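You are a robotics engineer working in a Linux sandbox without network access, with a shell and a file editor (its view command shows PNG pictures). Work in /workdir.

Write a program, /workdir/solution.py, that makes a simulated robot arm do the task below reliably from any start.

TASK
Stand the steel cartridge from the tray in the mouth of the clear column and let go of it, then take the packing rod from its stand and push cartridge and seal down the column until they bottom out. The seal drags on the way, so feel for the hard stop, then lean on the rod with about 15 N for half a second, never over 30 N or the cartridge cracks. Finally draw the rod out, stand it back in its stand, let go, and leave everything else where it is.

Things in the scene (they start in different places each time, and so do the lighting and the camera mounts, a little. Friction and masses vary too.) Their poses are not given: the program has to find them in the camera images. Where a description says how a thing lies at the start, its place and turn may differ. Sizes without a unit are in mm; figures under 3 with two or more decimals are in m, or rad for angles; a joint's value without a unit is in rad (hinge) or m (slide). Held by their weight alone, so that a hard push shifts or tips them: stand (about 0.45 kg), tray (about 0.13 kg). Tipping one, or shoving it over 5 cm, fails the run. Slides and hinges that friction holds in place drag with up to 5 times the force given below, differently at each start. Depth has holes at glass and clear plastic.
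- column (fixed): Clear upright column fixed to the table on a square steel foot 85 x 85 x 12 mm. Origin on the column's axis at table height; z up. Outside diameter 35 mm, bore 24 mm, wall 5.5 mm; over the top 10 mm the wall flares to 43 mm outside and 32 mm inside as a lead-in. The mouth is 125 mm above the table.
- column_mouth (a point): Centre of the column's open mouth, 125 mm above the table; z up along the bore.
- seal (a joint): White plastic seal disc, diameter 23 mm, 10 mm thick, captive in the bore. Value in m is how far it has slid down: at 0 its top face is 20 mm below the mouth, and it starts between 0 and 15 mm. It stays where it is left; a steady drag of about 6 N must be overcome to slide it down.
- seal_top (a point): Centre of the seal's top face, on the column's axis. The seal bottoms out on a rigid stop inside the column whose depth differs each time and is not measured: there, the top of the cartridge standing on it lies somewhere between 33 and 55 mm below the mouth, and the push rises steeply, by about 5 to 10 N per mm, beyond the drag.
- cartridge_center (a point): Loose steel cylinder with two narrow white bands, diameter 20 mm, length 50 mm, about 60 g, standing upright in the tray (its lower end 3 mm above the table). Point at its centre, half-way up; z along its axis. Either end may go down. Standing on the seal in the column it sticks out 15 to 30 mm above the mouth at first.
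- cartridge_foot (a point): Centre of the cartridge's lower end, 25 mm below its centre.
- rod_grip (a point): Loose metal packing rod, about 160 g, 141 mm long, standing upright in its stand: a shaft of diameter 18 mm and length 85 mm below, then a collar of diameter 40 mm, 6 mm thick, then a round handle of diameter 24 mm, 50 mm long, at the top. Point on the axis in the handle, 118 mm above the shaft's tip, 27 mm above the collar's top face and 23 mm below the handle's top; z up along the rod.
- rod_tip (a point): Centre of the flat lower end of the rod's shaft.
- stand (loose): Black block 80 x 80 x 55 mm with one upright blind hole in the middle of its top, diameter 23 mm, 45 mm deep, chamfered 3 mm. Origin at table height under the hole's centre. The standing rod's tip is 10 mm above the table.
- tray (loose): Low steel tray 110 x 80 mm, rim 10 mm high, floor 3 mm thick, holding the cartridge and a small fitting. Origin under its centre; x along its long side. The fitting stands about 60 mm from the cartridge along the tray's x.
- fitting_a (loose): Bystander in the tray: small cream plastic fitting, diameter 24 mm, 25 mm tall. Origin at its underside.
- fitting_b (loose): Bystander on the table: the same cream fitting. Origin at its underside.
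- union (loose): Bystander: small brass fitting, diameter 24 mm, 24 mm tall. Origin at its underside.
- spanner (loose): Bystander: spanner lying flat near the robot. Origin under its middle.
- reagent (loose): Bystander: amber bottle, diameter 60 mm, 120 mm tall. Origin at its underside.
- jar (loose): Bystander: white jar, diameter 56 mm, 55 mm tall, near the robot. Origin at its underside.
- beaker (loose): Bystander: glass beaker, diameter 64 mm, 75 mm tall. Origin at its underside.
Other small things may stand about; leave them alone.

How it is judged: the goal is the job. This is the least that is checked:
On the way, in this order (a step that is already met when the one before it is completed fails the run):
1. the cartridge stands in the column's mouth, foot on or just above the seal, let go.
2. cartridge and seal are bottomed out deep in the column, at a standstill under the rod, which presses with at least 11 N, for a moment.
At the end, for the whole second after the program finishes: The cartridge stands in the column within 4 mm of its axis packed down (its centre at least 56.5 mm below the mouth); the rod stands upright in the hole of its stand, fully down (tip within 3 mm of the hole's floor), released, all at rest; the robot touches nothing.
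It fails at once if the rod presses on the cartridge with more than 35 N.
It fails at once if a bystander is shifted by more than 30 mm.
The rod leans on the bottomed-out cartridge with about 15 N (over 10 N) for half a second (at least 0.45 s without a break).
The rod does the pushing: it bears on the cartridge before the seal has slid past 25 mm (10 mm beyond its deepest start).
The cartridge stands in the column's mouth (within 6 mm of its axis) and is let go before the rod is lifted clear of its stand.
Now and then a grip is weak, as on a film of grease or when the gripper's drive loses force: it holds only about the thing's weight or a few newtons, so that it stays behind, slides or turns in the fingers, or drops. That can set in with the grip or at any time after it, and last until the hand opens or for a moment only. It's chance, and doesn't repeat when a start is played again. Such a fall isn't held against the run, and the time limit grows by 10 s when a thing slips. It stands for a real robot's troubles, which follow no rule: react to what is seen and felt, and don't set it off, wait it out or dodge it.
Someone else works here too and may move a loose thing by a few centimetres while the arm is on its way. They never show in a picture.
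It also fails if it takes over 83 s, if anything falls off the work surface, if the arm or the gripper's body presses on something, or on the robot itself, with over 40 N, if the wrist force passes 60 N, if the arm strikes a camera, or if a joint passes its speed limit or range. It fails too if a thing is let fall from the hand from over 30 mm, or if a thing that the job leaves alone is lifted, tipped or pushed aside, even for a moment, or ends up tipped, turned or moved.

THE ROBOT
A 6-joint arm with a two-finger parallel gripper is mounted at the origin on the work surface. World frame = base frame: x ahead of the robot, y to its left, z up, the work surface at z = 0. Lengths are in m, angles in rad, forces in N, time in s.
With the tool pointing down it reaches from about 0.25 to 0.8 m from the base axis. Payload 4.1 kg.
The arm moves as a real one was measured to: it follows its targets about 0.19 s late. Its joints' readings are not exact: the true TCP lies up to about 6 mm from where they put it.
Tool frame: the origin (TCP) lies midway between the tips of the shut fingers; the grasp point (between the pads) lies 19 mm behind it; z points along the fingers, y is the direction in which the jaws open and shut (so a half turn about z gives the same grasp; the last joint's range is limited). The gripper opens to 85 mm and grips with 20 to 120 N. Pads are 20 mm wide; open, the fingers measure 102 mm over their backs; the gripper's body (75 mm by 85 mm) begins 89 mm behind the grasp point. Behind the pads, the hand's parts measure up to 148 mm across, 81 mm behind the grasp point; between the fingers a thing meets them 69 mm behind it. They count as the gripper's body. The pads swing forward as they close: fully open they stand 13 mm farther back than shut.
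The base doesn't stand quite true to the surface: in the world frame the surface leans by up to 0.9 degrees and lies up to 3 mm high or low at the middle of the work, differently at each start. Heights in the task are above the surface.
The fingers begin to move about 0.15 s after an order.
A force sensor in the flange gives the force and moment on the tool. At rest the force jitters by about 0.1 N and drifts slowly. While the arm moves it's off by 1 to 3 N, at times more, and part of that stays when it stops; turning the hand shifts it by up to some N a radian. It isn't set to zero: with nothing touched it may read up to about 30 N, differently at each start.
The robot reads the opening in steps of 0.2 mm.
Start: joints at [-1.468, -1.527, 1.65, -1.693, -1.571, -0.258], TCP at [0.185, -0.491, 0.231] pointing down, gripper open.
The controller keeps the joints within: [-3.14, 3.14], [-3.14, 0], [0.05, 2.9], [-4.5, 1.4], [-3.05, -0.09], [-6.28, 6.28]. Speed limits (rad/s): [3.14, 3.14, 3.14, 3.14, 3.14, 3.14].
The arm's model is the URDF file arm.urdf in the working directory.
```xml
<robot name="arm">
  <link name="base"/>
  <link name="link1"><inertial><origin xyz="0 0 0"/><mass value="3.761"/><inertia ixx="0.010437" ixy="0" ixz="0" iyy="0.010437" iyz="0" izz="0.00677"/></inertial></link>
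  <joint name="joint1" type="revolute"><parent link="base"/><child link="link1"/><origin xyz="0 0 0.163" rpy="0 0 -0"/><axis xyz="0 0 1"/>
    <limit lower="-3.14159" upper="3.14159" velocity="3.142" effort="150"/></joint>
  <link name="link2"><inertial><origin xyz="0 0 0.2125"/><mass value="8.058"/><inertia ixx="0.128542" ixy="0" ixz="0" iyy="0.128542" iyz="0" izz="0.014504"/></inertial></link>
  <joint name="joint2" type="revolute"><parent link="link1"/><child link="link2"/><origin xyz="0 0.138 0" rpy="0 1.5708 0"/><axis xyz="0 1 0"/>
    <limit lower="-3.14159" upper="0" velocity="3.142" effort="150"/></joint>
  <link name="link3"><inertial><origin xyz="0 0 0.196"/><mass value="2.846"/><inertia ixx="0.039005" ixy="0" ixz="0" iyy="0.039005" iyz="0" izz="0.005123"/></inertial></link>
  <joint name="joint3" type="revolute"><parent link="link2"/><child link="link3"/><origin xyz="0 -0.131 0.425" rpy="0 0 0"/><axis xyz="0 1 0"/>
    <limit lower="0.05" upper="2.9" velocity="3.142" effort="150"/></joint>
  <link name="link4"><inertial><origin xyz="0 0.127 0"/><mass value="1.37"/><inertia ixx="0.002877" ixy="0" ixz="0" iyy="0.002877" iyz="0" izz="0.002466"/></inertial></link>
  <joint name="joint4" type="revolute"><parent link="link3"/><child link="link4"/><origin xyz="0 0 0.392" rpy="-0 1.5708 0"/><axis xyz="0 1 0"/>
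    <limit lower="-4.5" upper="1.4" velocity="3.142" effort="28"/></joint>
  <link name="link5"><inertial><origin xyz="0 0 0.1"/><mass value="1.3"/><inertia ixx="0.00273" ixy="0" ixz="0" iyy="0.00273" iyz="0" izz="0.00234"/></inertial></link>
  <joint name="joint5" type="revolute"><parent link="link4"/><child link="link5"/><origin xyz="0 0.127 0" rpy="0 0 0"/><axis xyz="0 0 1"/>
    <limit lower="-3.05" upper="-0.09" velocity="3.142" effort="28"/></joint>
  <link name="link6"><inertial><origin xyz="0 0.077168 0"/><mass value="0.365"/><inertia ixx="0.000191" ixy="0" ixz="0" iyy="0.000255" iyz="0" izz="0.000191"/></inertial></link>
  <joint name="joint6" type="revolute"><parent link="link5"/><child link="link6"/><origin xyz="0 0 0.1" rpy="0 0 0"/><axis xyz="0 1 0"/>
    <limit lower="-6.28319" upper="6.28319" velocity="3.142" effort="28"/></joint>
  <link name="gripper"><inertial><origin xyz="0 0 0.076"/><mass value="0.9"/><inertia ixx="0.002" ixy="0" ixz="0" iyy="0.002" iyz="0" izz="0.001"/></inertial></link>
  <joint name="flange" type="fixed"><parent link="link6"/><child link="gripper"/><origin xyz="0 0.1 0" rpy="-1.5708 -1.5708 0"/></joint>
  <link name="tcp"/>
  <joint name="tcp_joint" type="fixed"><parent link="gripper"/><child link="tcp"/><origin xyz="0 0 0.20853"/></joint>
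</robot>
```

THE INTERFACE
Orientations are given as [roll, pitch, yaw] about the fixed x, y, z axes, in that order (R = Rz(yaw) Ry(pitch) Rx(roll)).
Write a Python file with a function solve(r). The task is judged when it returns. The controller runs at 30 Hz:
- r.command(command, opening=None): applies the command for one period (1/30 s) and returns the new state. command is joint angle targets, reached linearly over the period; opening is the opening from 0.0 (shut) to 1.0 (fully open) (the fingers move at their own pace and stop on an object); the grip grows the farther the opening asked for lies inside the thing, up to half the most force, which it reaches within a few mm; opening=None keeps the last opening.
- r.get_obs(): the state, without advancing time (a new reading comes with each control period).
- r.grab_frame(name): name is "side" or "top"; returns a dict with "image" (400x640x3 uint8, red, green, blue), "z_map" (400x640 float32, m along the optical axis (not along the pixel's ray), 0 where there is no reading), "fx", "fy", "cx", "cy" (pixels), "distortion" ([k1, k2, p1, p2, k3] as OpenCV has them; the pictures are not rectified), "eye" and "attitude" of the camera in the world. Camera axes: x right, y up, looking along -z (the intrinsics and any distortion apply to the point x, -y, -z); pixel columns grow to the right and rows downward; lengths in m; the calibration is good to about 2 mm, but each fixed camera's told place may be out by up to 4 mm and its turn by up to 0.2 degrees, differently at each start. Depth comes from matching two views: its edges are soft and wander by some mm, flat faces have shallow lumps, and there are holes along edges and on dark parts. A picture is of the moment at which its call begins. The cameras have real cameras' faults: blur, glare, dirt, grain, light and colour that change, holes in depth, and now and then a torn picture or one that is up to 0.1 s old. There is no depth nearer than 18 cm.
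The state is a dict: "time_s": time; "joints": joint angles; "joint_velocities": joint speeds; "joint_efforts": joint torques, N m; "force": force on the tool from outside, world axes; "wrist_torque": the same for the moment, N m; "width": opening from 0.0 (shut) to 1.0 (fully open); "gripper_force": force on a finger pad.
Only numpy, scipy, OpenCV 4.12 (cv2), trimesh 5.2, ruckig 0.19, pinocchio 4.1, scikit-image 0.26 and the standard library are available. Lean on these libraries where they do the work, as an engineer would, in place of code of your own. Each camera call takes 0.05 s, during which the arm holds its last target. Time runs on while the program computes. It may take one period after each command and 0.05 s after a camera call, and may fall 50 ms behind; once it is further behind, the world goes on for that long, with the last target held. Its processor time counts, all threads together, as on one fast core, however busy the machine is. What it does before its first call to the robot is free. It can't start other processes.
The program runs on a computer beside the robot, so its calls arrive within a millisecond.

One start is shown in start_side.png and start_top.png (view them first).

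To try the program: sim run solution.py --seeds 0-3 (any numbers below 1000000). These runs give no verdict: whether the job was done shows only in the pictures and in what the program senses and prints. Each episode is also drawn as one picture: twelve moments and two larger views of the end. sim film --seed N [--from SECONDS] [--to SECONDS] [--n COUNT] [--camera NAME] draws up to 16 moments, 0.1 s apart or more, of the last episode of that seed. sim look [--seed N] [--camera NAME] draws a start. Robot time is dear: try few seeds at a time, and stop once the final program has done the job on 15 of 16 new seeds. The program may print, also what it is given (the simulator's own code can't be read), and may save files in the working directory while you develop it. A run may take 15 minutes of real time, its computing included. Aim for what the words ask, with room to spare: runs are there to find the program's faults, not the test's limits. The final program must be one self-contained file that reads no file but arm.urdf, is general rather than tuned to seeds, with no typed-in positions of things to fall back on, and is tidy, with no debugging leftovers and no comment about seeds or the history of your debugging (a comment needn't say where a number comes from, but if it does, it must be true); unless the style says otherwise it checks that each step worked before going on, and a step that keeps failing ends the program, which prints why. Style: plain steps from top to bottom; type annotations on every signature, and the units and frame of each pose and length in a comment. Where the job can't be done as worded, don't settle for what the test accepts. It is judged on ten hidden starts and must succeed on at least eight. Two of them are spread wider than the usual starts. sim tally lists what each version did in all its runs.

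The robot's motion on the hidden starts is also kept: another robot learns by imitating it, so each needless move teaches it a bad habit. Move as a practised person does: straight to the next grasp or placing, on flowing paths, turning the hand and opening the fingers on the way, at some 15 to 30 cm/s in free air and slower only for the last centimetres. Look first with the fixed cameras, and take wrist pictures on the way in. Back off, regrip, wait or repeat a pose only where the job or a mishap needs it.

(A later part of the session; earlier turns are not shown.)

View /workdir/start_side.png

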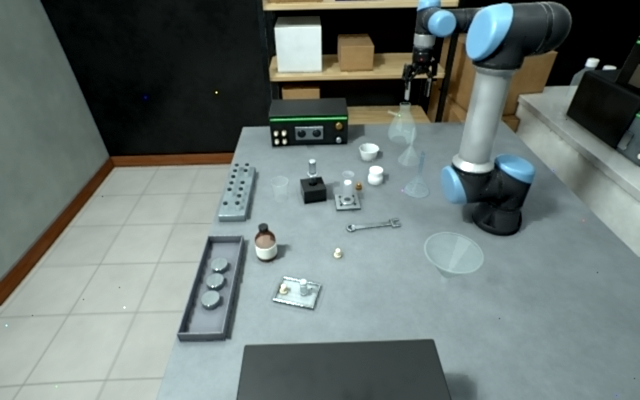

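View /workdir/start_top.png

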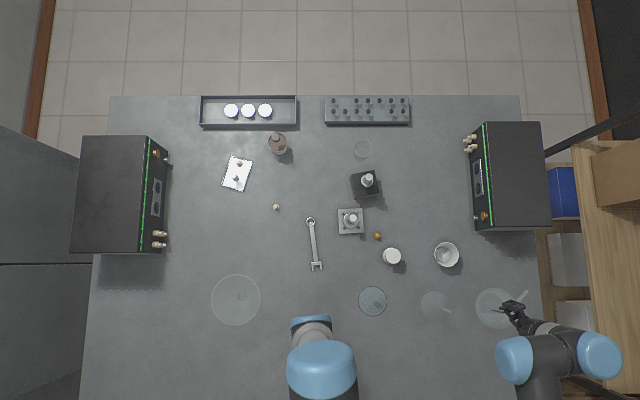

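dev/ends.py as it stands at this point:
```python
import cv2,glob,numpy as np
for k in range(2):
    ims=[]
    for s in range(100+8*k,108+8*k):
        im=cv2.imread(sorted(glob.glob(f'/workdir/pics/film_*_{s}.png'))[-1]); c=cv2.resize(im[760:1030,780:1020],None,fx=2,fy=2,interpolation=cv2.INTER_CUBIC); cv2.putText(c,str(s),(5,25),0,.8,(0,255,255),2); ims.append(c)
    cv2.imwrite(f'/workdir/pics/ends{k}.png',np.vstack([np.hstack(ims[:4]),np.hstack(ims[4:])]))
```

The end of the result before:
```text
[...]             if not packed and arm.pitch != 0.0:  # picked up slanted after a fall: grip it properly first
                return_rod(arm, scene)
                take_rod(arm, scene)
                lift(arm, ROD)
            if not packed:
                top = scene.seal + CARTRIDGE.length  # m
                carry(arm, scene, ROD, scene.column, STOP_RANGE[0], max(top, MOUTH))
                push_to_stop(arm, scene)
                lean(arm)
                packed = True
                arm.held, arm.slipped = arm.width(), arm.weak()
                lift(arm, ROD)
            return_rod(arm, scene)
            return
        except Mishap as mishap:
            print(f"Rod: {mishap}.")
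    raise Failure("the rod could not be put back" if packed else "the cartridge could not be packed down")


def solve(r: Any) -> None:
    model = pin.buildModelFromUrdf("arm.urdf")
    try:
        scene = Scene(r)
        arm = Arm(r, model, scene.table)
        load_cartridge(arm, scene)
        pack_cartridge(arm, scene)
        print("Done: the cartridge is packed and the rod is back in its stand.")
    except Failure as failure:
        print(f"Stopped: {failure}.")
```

```bash
cd /workdir && sim run solution.py --seeds 200-207 2>&1 | tail -80
```

```text
seed 200: ran (33.96 s, 0.21 s of it while the program computed)
  peaks (forces smoothed over 0.04 s; joint_speed as a share of its limit): {'wrist_N': 17.26, 'joint_speed': 0.24}
  printed:
    Hard stop felt about 52 mm below the mouth, after a drag of 12.4 N.
    Done: the cartridge is packed and the rod is back in its stand.
seed 201: ran (33.71 s, 0.26 s of it while the program computed)
  peaks (forces smoothed over 0.04 s; joint_speed as a share of its limit): {'wrist_N': 17.81, 'joint_speed': 0.26}
  printed:
    Hard stop felt about 53 mm below the mouth, after a drag of 12.4 N.
    Done: the cartridge is packed and the rod is back in its stand.
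seed 202: ran (35.2 s, 0.25 s of it while the program computed)
  peaks (forces smoothed over 0.04 s; joint_speed as a share of its limit): {'wrist_N': 18.31, 'joint_speed': 0.3}
  printed:
    Hard stop felt about 44 mm below the mouth, after a drag of 12.4 N.
    Done: the cartridge is packed and the rod is back in its stand.
seed 203: ran (30.17 s, 0.25 s of it while the program computed)
  peaks (forces smoothed over 0.04 s; joint_speed as a share of its limit): {'wrist_N': 19.38, 'joint_speed': 0.3}
  printed:
    Hard stop felt about 44 mm below the mouth, after a drag of 12.2 N.
    Done: the cartridge is packed and the rod is back in its stand.
seed 204: ran (36.41 s, 0.19 s of it while the program computed)
  peaks (forces smoothed over 0.04 s; joint_speed as a share of its limit): {'wrist_N': 18.62, 'joint_speed': 0.24}
  printed:
    Hard stop felt about 43 mm below the mouth, after a drag of 12.2 N.
    Done: the cartridge is packed and the rod is back in its stand.
seed 205: ran (28.33 s, 0.38 s of it while the program computed)
  peaks (forces smoothed over 0.04 s; joint_speed as a share of its limit): {'wrist_N': 20.22, 'joint_speed': 0.27}
  printed:
    Hard stop felt about 34 mm below the mouth, after a drag of 12.2 N.
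    Done: the cartridge is packed and the rod is back in its stand.
seed 206: ran (34.23 s, 0.47 s of it while the program computed)
  peaks (forces smoothed over 0.04 s; joint_speed as a share of its limit): {'wrist_N': 18.16, 'joint_speed': 0.26}
  printed:
    Hard stop felt about 41 mm below the mouth, after a drag of 12.3 N.
    Done: the cartridge is packed and the rod is back in its stand.
seed 207: ran (32.2 s, 0.48 s of it while the program computed)
  peaks (forces smoothed over 0.04 s; joint_speed as a share of its limit): {'wrist_N': 17.35, 'joint_speed': 0.3}
  printed:
    Hard stop felt about 48 mm below the mouth, after a drag of 12.7 N.
    Done: the cartridge is packed and the rod is back in its stand.
seed 200 drawn, picture: /workdir/pics/film_75_200.png
seed 201 drawn, picture: /workdir/pics/film_75_201.png
seed 202 drawn, picture: /workdir/pics/film_75_202.png
seed 203 drawn, picture: /workdir/pics/film_75_203.png
seed 204 drawn, picture: /workdir/pics/film_75_204.png
seed 205 drawn, picture: /workdir/pics/film_75_205.png
seed 206 drawn, picture: /workdir/pics/film_75_206.png
seed 207 drawn, picture: /workdir/pics/film_75_207.png
8 run
```

```bash
cd /workdir && sim run solution.py --seeds 208-215 2>&1 | tail -80; sed -i 's/100+8\*k,108+8\*k/200+8*k,208+8*k/' dev/ends.py && python3 dev/ends.py
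```

```text
seed 208: ran (33.59 s, 0.24 s of it while the program computed)
  peaks (forces smoothed over 0.04 s; joint_speed as a share of its limit): {'wrist_N': 17.91, 'joint_speed': 0.28}
  printed:
    Hard stop felt about 55 mm below the mouth, after a drag of 12.4 N.
    Done: the cartridge is packed and the rod is back in its stand.
seed 209: ran (33.47 s, 0.26 s of it while the program computed)
  peaks (forces smoothed over 0.04 s; joint_speed as a share of its limit): {'wrist_N': 18.21, 'joint_speed': 0.25}
  printed:
    Gripping the rod afresh.
    Hard stop felt about 50 mm below the mouth, after a drag of 8.9 N.
    Done: the cartridge is packed and the rod is back in its stand.
seed 210: ran (35.17 s, 0.35 s of it while the program computed)
  peaks (forces smoothed over 0.04 s; joint_speed as a share of its limit): {'wrist_N': 20.05, 'joint_speed': 0.24}
  printed:
    Hard stop felt about 54 mm below the mouth, after a drag of 12.2 N.
    Done: the cartridge is packed and the rod is back in its stand.
seed 211: ran (33.99 s, 0.28 s of it while the program computed)
  peaks (forces smoothed over 0.04 s; joint_speed as a share of its limit): {'wrist_N': 17.78, 'joint_speed': 0.24}
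  printed:
    Hard stop felt about 46 mm below the mouth, after a drag of 6.8 N.
    Done: the cartridge is packed and the rod is back in its stand.
seed 212: ran (31.64 s, 0.23 s of it while the program computed)
  peaks (forces smoothed over 0.04 s; joint_speed as a share of its limit): {'wrist_N': 20.18, 'joint_speed': 0.3}
  printed:
    Hard stop felt about 38 mm below the mouth, after a drag of 11.6 N.
    Done: the cartridge is packed and the rod is back in its stand.
seed 213: ran (30.68 s, 0.17 s of it while the program computed)
  peaks (forces smoothed over 0.04 s; joint_speed as a share of its limit): {'wrist_N': 20.87, 'joint_speed': 0.24}
  printed:
    Hard stop felt about 33 mm below the mouth, after a drag of 12.8 N.
    Done: the cartridge is packed and the rod is back in its stand.
seed 214: ran (31.76 s, 0.24 s of it while the program computed)
  peaks (forces smoothed over 0.04 s; joint_speed as a share of its limit): {'wrist_N': 20.06, 'joint_speed': 0.26}
  printed:
    Hard stop felt about 39 mm below the mouth, after a drag of 12.8 N.
    Done: the cartridge is packed and the rod is back in its stand.
seed 215: ran (30.75 s, 0.13 s of it while the program computed)
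  peaks (forces smoothed over 0.04 s; joint_speed as a share of its limit): {'wrist_N': 18.45, 'joint_speed': 0.24}
  printed:
    Hard stop felt about 38 mm below the mouth, after a drag of 12.2 N.
    Done: the cartridge is packed and the rod is back in its stand.
seed 208 drawn, picture: /workdir/pics/film_83_208.png
seed 209 drawn, picture: /workdir/pics/film_83_209.png
seed 210 drawn, picture: /workdir/pics/film_83_210.png
seed 211 drawn, picture: /workdir/pics/film_83_211.png
seed 212 drawn, picture: /workdir/pics/film_83_212.png
seed 213 drawn, picture: /workdir/pics/film_83_213.png
seed 214 drawn, picture: /workdir/pics/film_83_214.png
seed 215 drawn, picture: /workdir/pics/film_83_215.png
8 run
```

View /workdir/pics/ends0.png

View /workdir/pics/ends1.png

View /workdir/pics/film_83_209.png

```bash
cd /workdir && sim tally | tail -30; awk 'length>120' solution.py | wc -l; python3 - <<'E'
import ast,re
s=open('solution.py').read(); t=ast.parse(s)
names=set()
for n in ast.walk(t):
    if isinstance(n,(ast.FunctionDef,ast.ClassDef)): names.add(n.name)
    if isinstance(n,ast.FunctionDef):
        if n.returns is None or any(a.annotation is None and a.arg!='self' for a in n.args.args): print('unannotated',n.name)
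    if isinstance(n,ast.Name) and isinstance(n.ctx,ast.Store): names.add(n.id)
print([n for n in names if len(re.findall(r'\b'+n+r'\b',s))<2])
print(re.findall(r'(?i)seed|debug|todo',s))
E
md5sum solution.py
```

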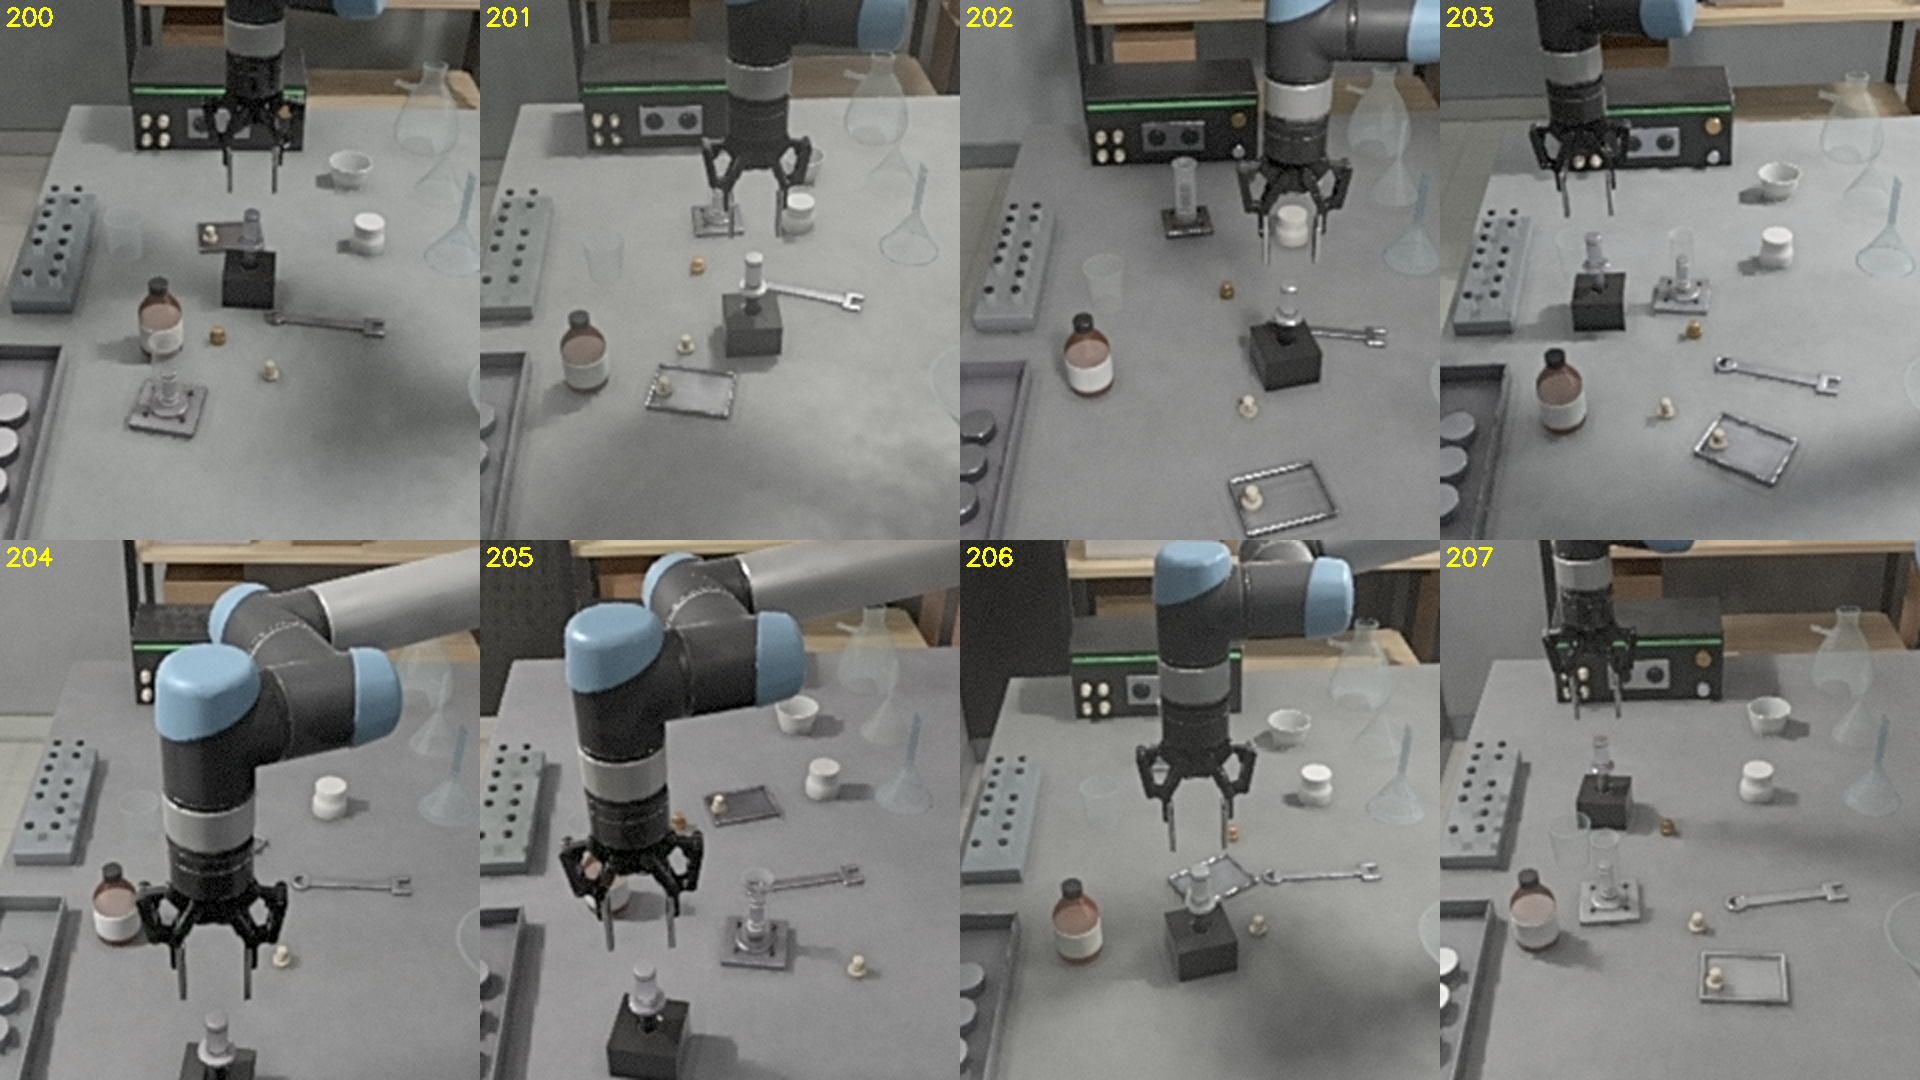

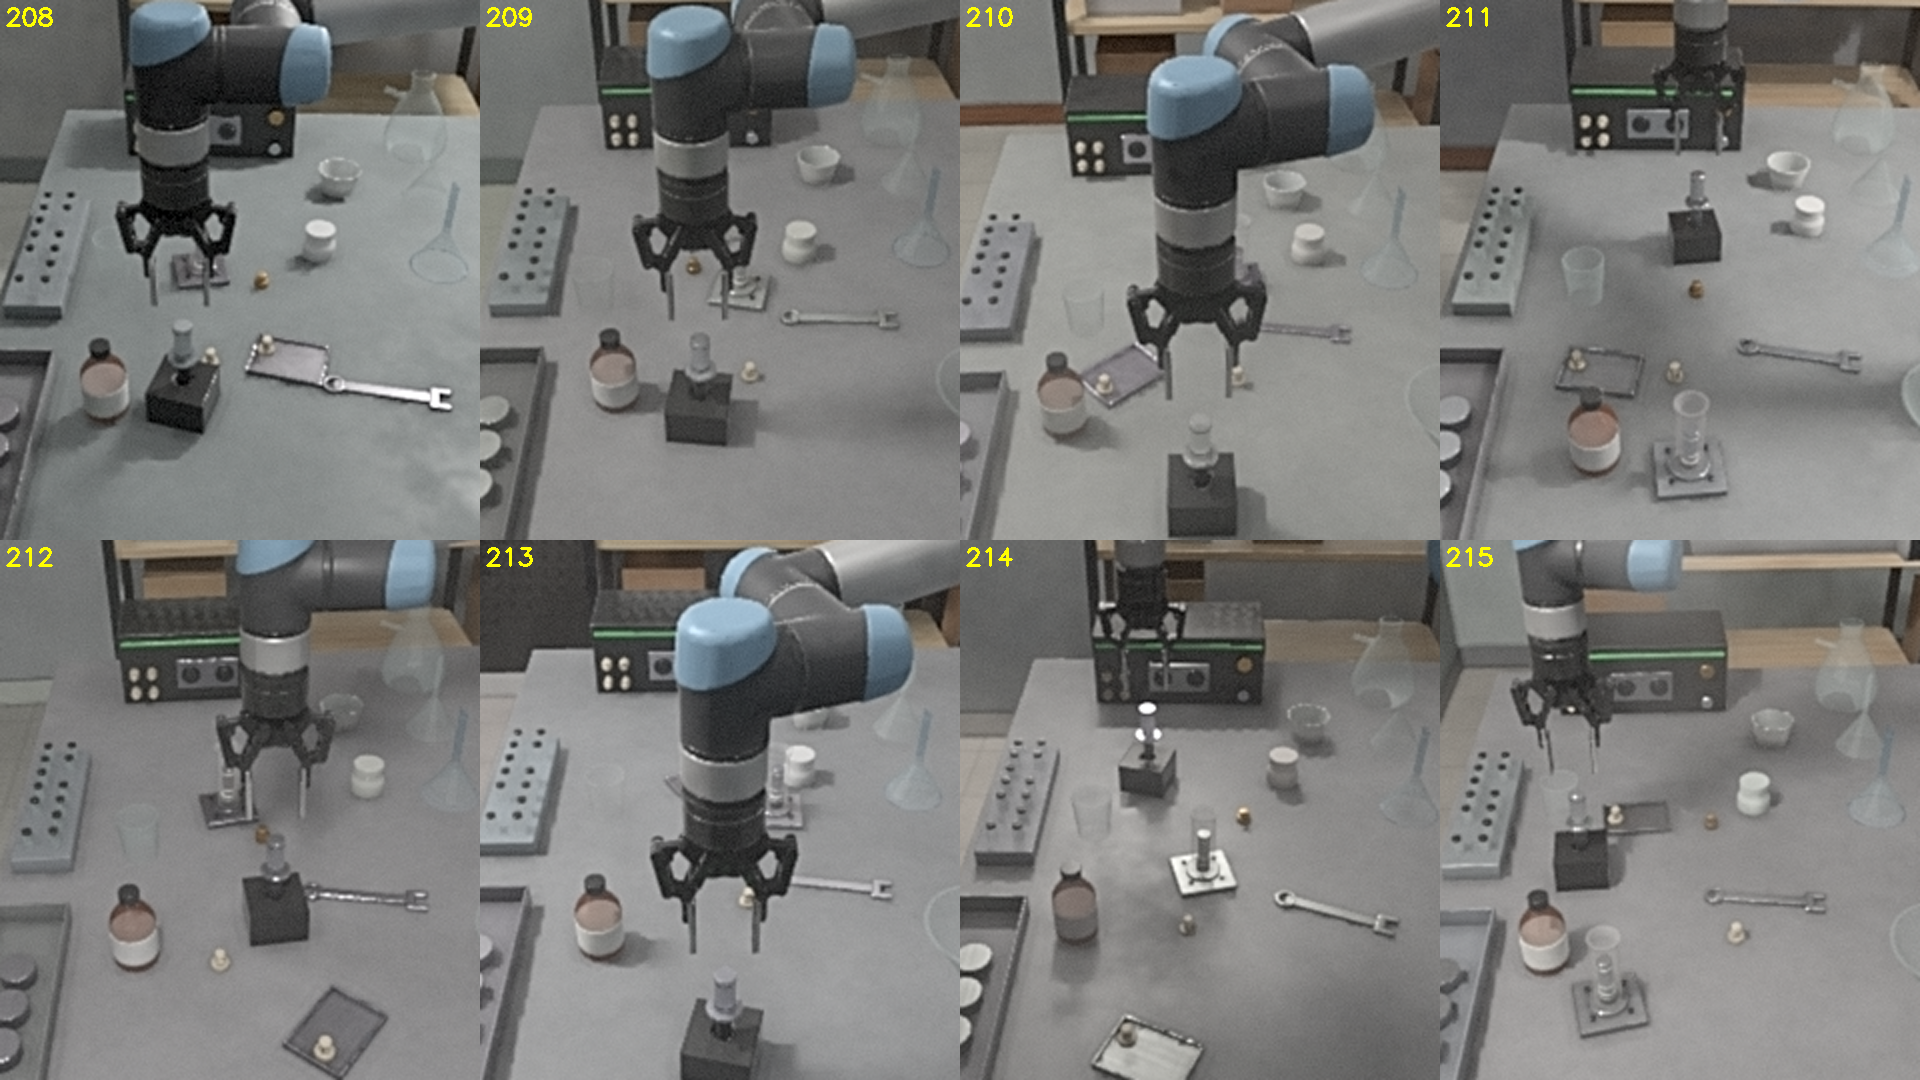

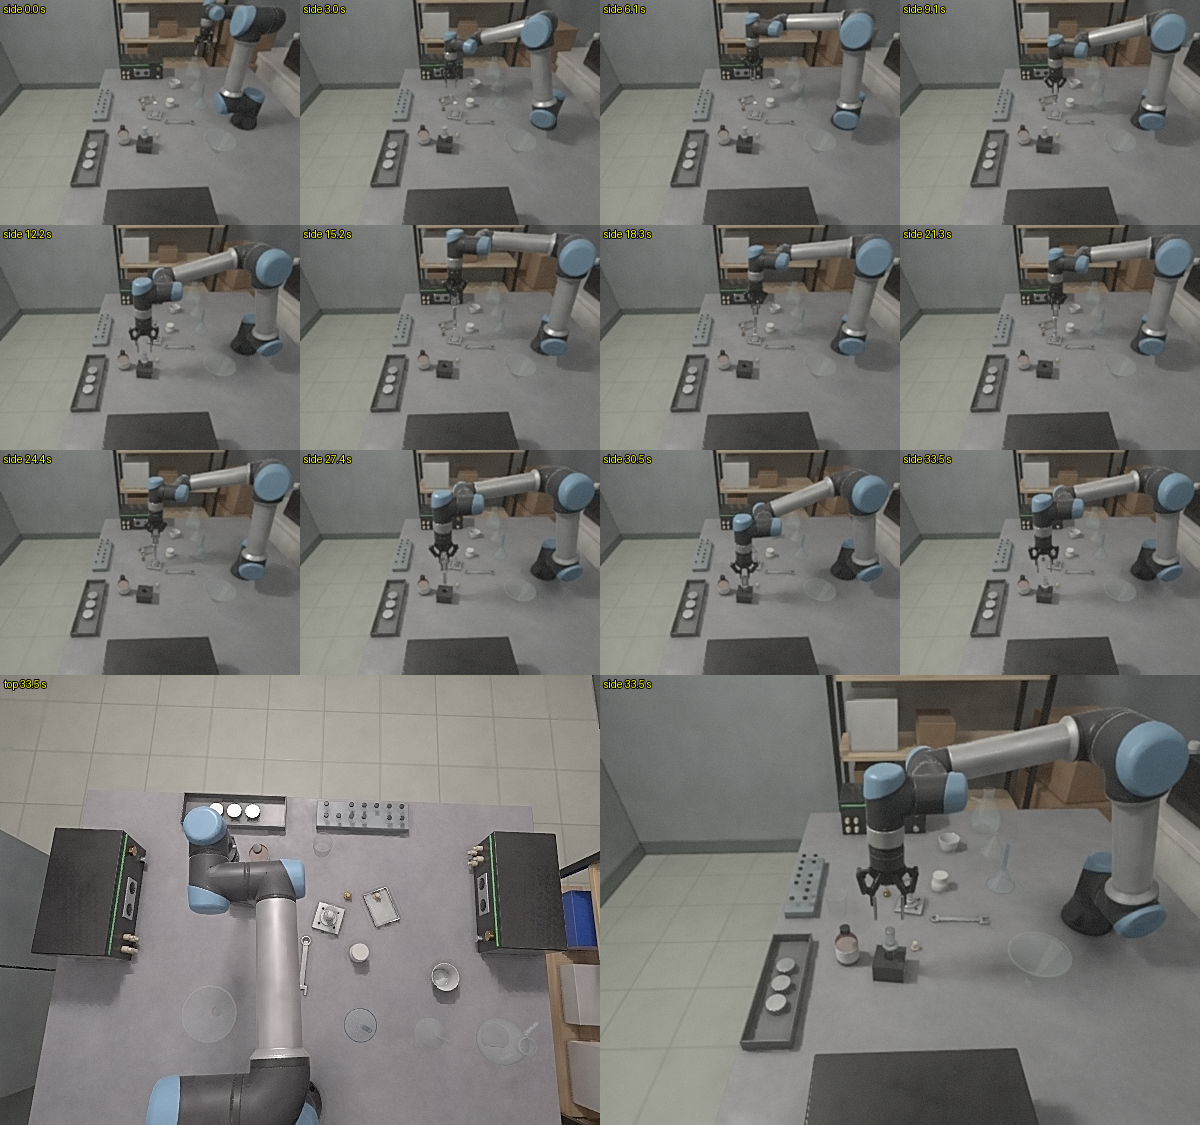

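```text
versions 1-12: 37 runs
version 13, dev/run_left.py: 1 runs, on seeds 20; peak wrist force 19 N, highest fall 0 mm, largest shift of a thing to be left alone 0 mm
version 14, dev/run_moved.py: 1 runs, on seeds 21; peak wrist force 19 N, highest fall 0 mm, largest shift of a thing to be left alone 0 mm
version 15, dev/run.py: 4 runs, on seeds 22-25; peak wrist force 19 N, highest fall 0 mm, largest shift of a thing to be left alone 0 mm
version 16, solution.py: 16 runs, on seeds 100-115; peak wrist force 22 N, highest fall 1 mm, largest shift of a thing to be left alone 0 mm
version 17, dev/run.py: 1 runs, on seeds 108; peak wrist force 60 N, highest fall 1 mm, largest shift of a thing to be left alone 0 mm
version 18, dev/run.py: 1 runs, on seeds 108; peak wrist force 19 N, highest fall 0 mm, largest shift of a thing to be left alone 0 mm
version 19, dev/run_off.py: 1 runs, on seeds 108; peak wrist force 19 N, highest fall 0 mm, largest shift of a thing to be left alone 0 mm
version 20, dev/run_off.py: 1 runs, on seeds 108; peak wrist force 25 N, highest fall 0 mm, largest shift of a thing to be left alone 0 mm
version 21, dev/run_off2.py: 1 runs, on seeds 108; peak wrist force 20 N, highest fall 1 mm, largest shift of a thing to be left alone 0 mm
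version 22, dev/run.py: 1 runs, on seeds 12; peak wrist force 18 N, highest fall 143 mm, largest shift of a thing to be left alone 0 mm
version 23, dev/run.py: 2 runs, on seeds 14-15; peak wrist force 18 N, highest fall 142 mm, largest shift of a thing to be left alone 0 mm
version 24, solution.py as it stands: 16 runs, on seeds 200-215; peak wrist force 21 N, highest fall 1 mm, largest shift of a thing to be left alone 0 mm
0
[]
[]
86a88a0909d5c29ccea3d4308d3f019a  solution.py
```

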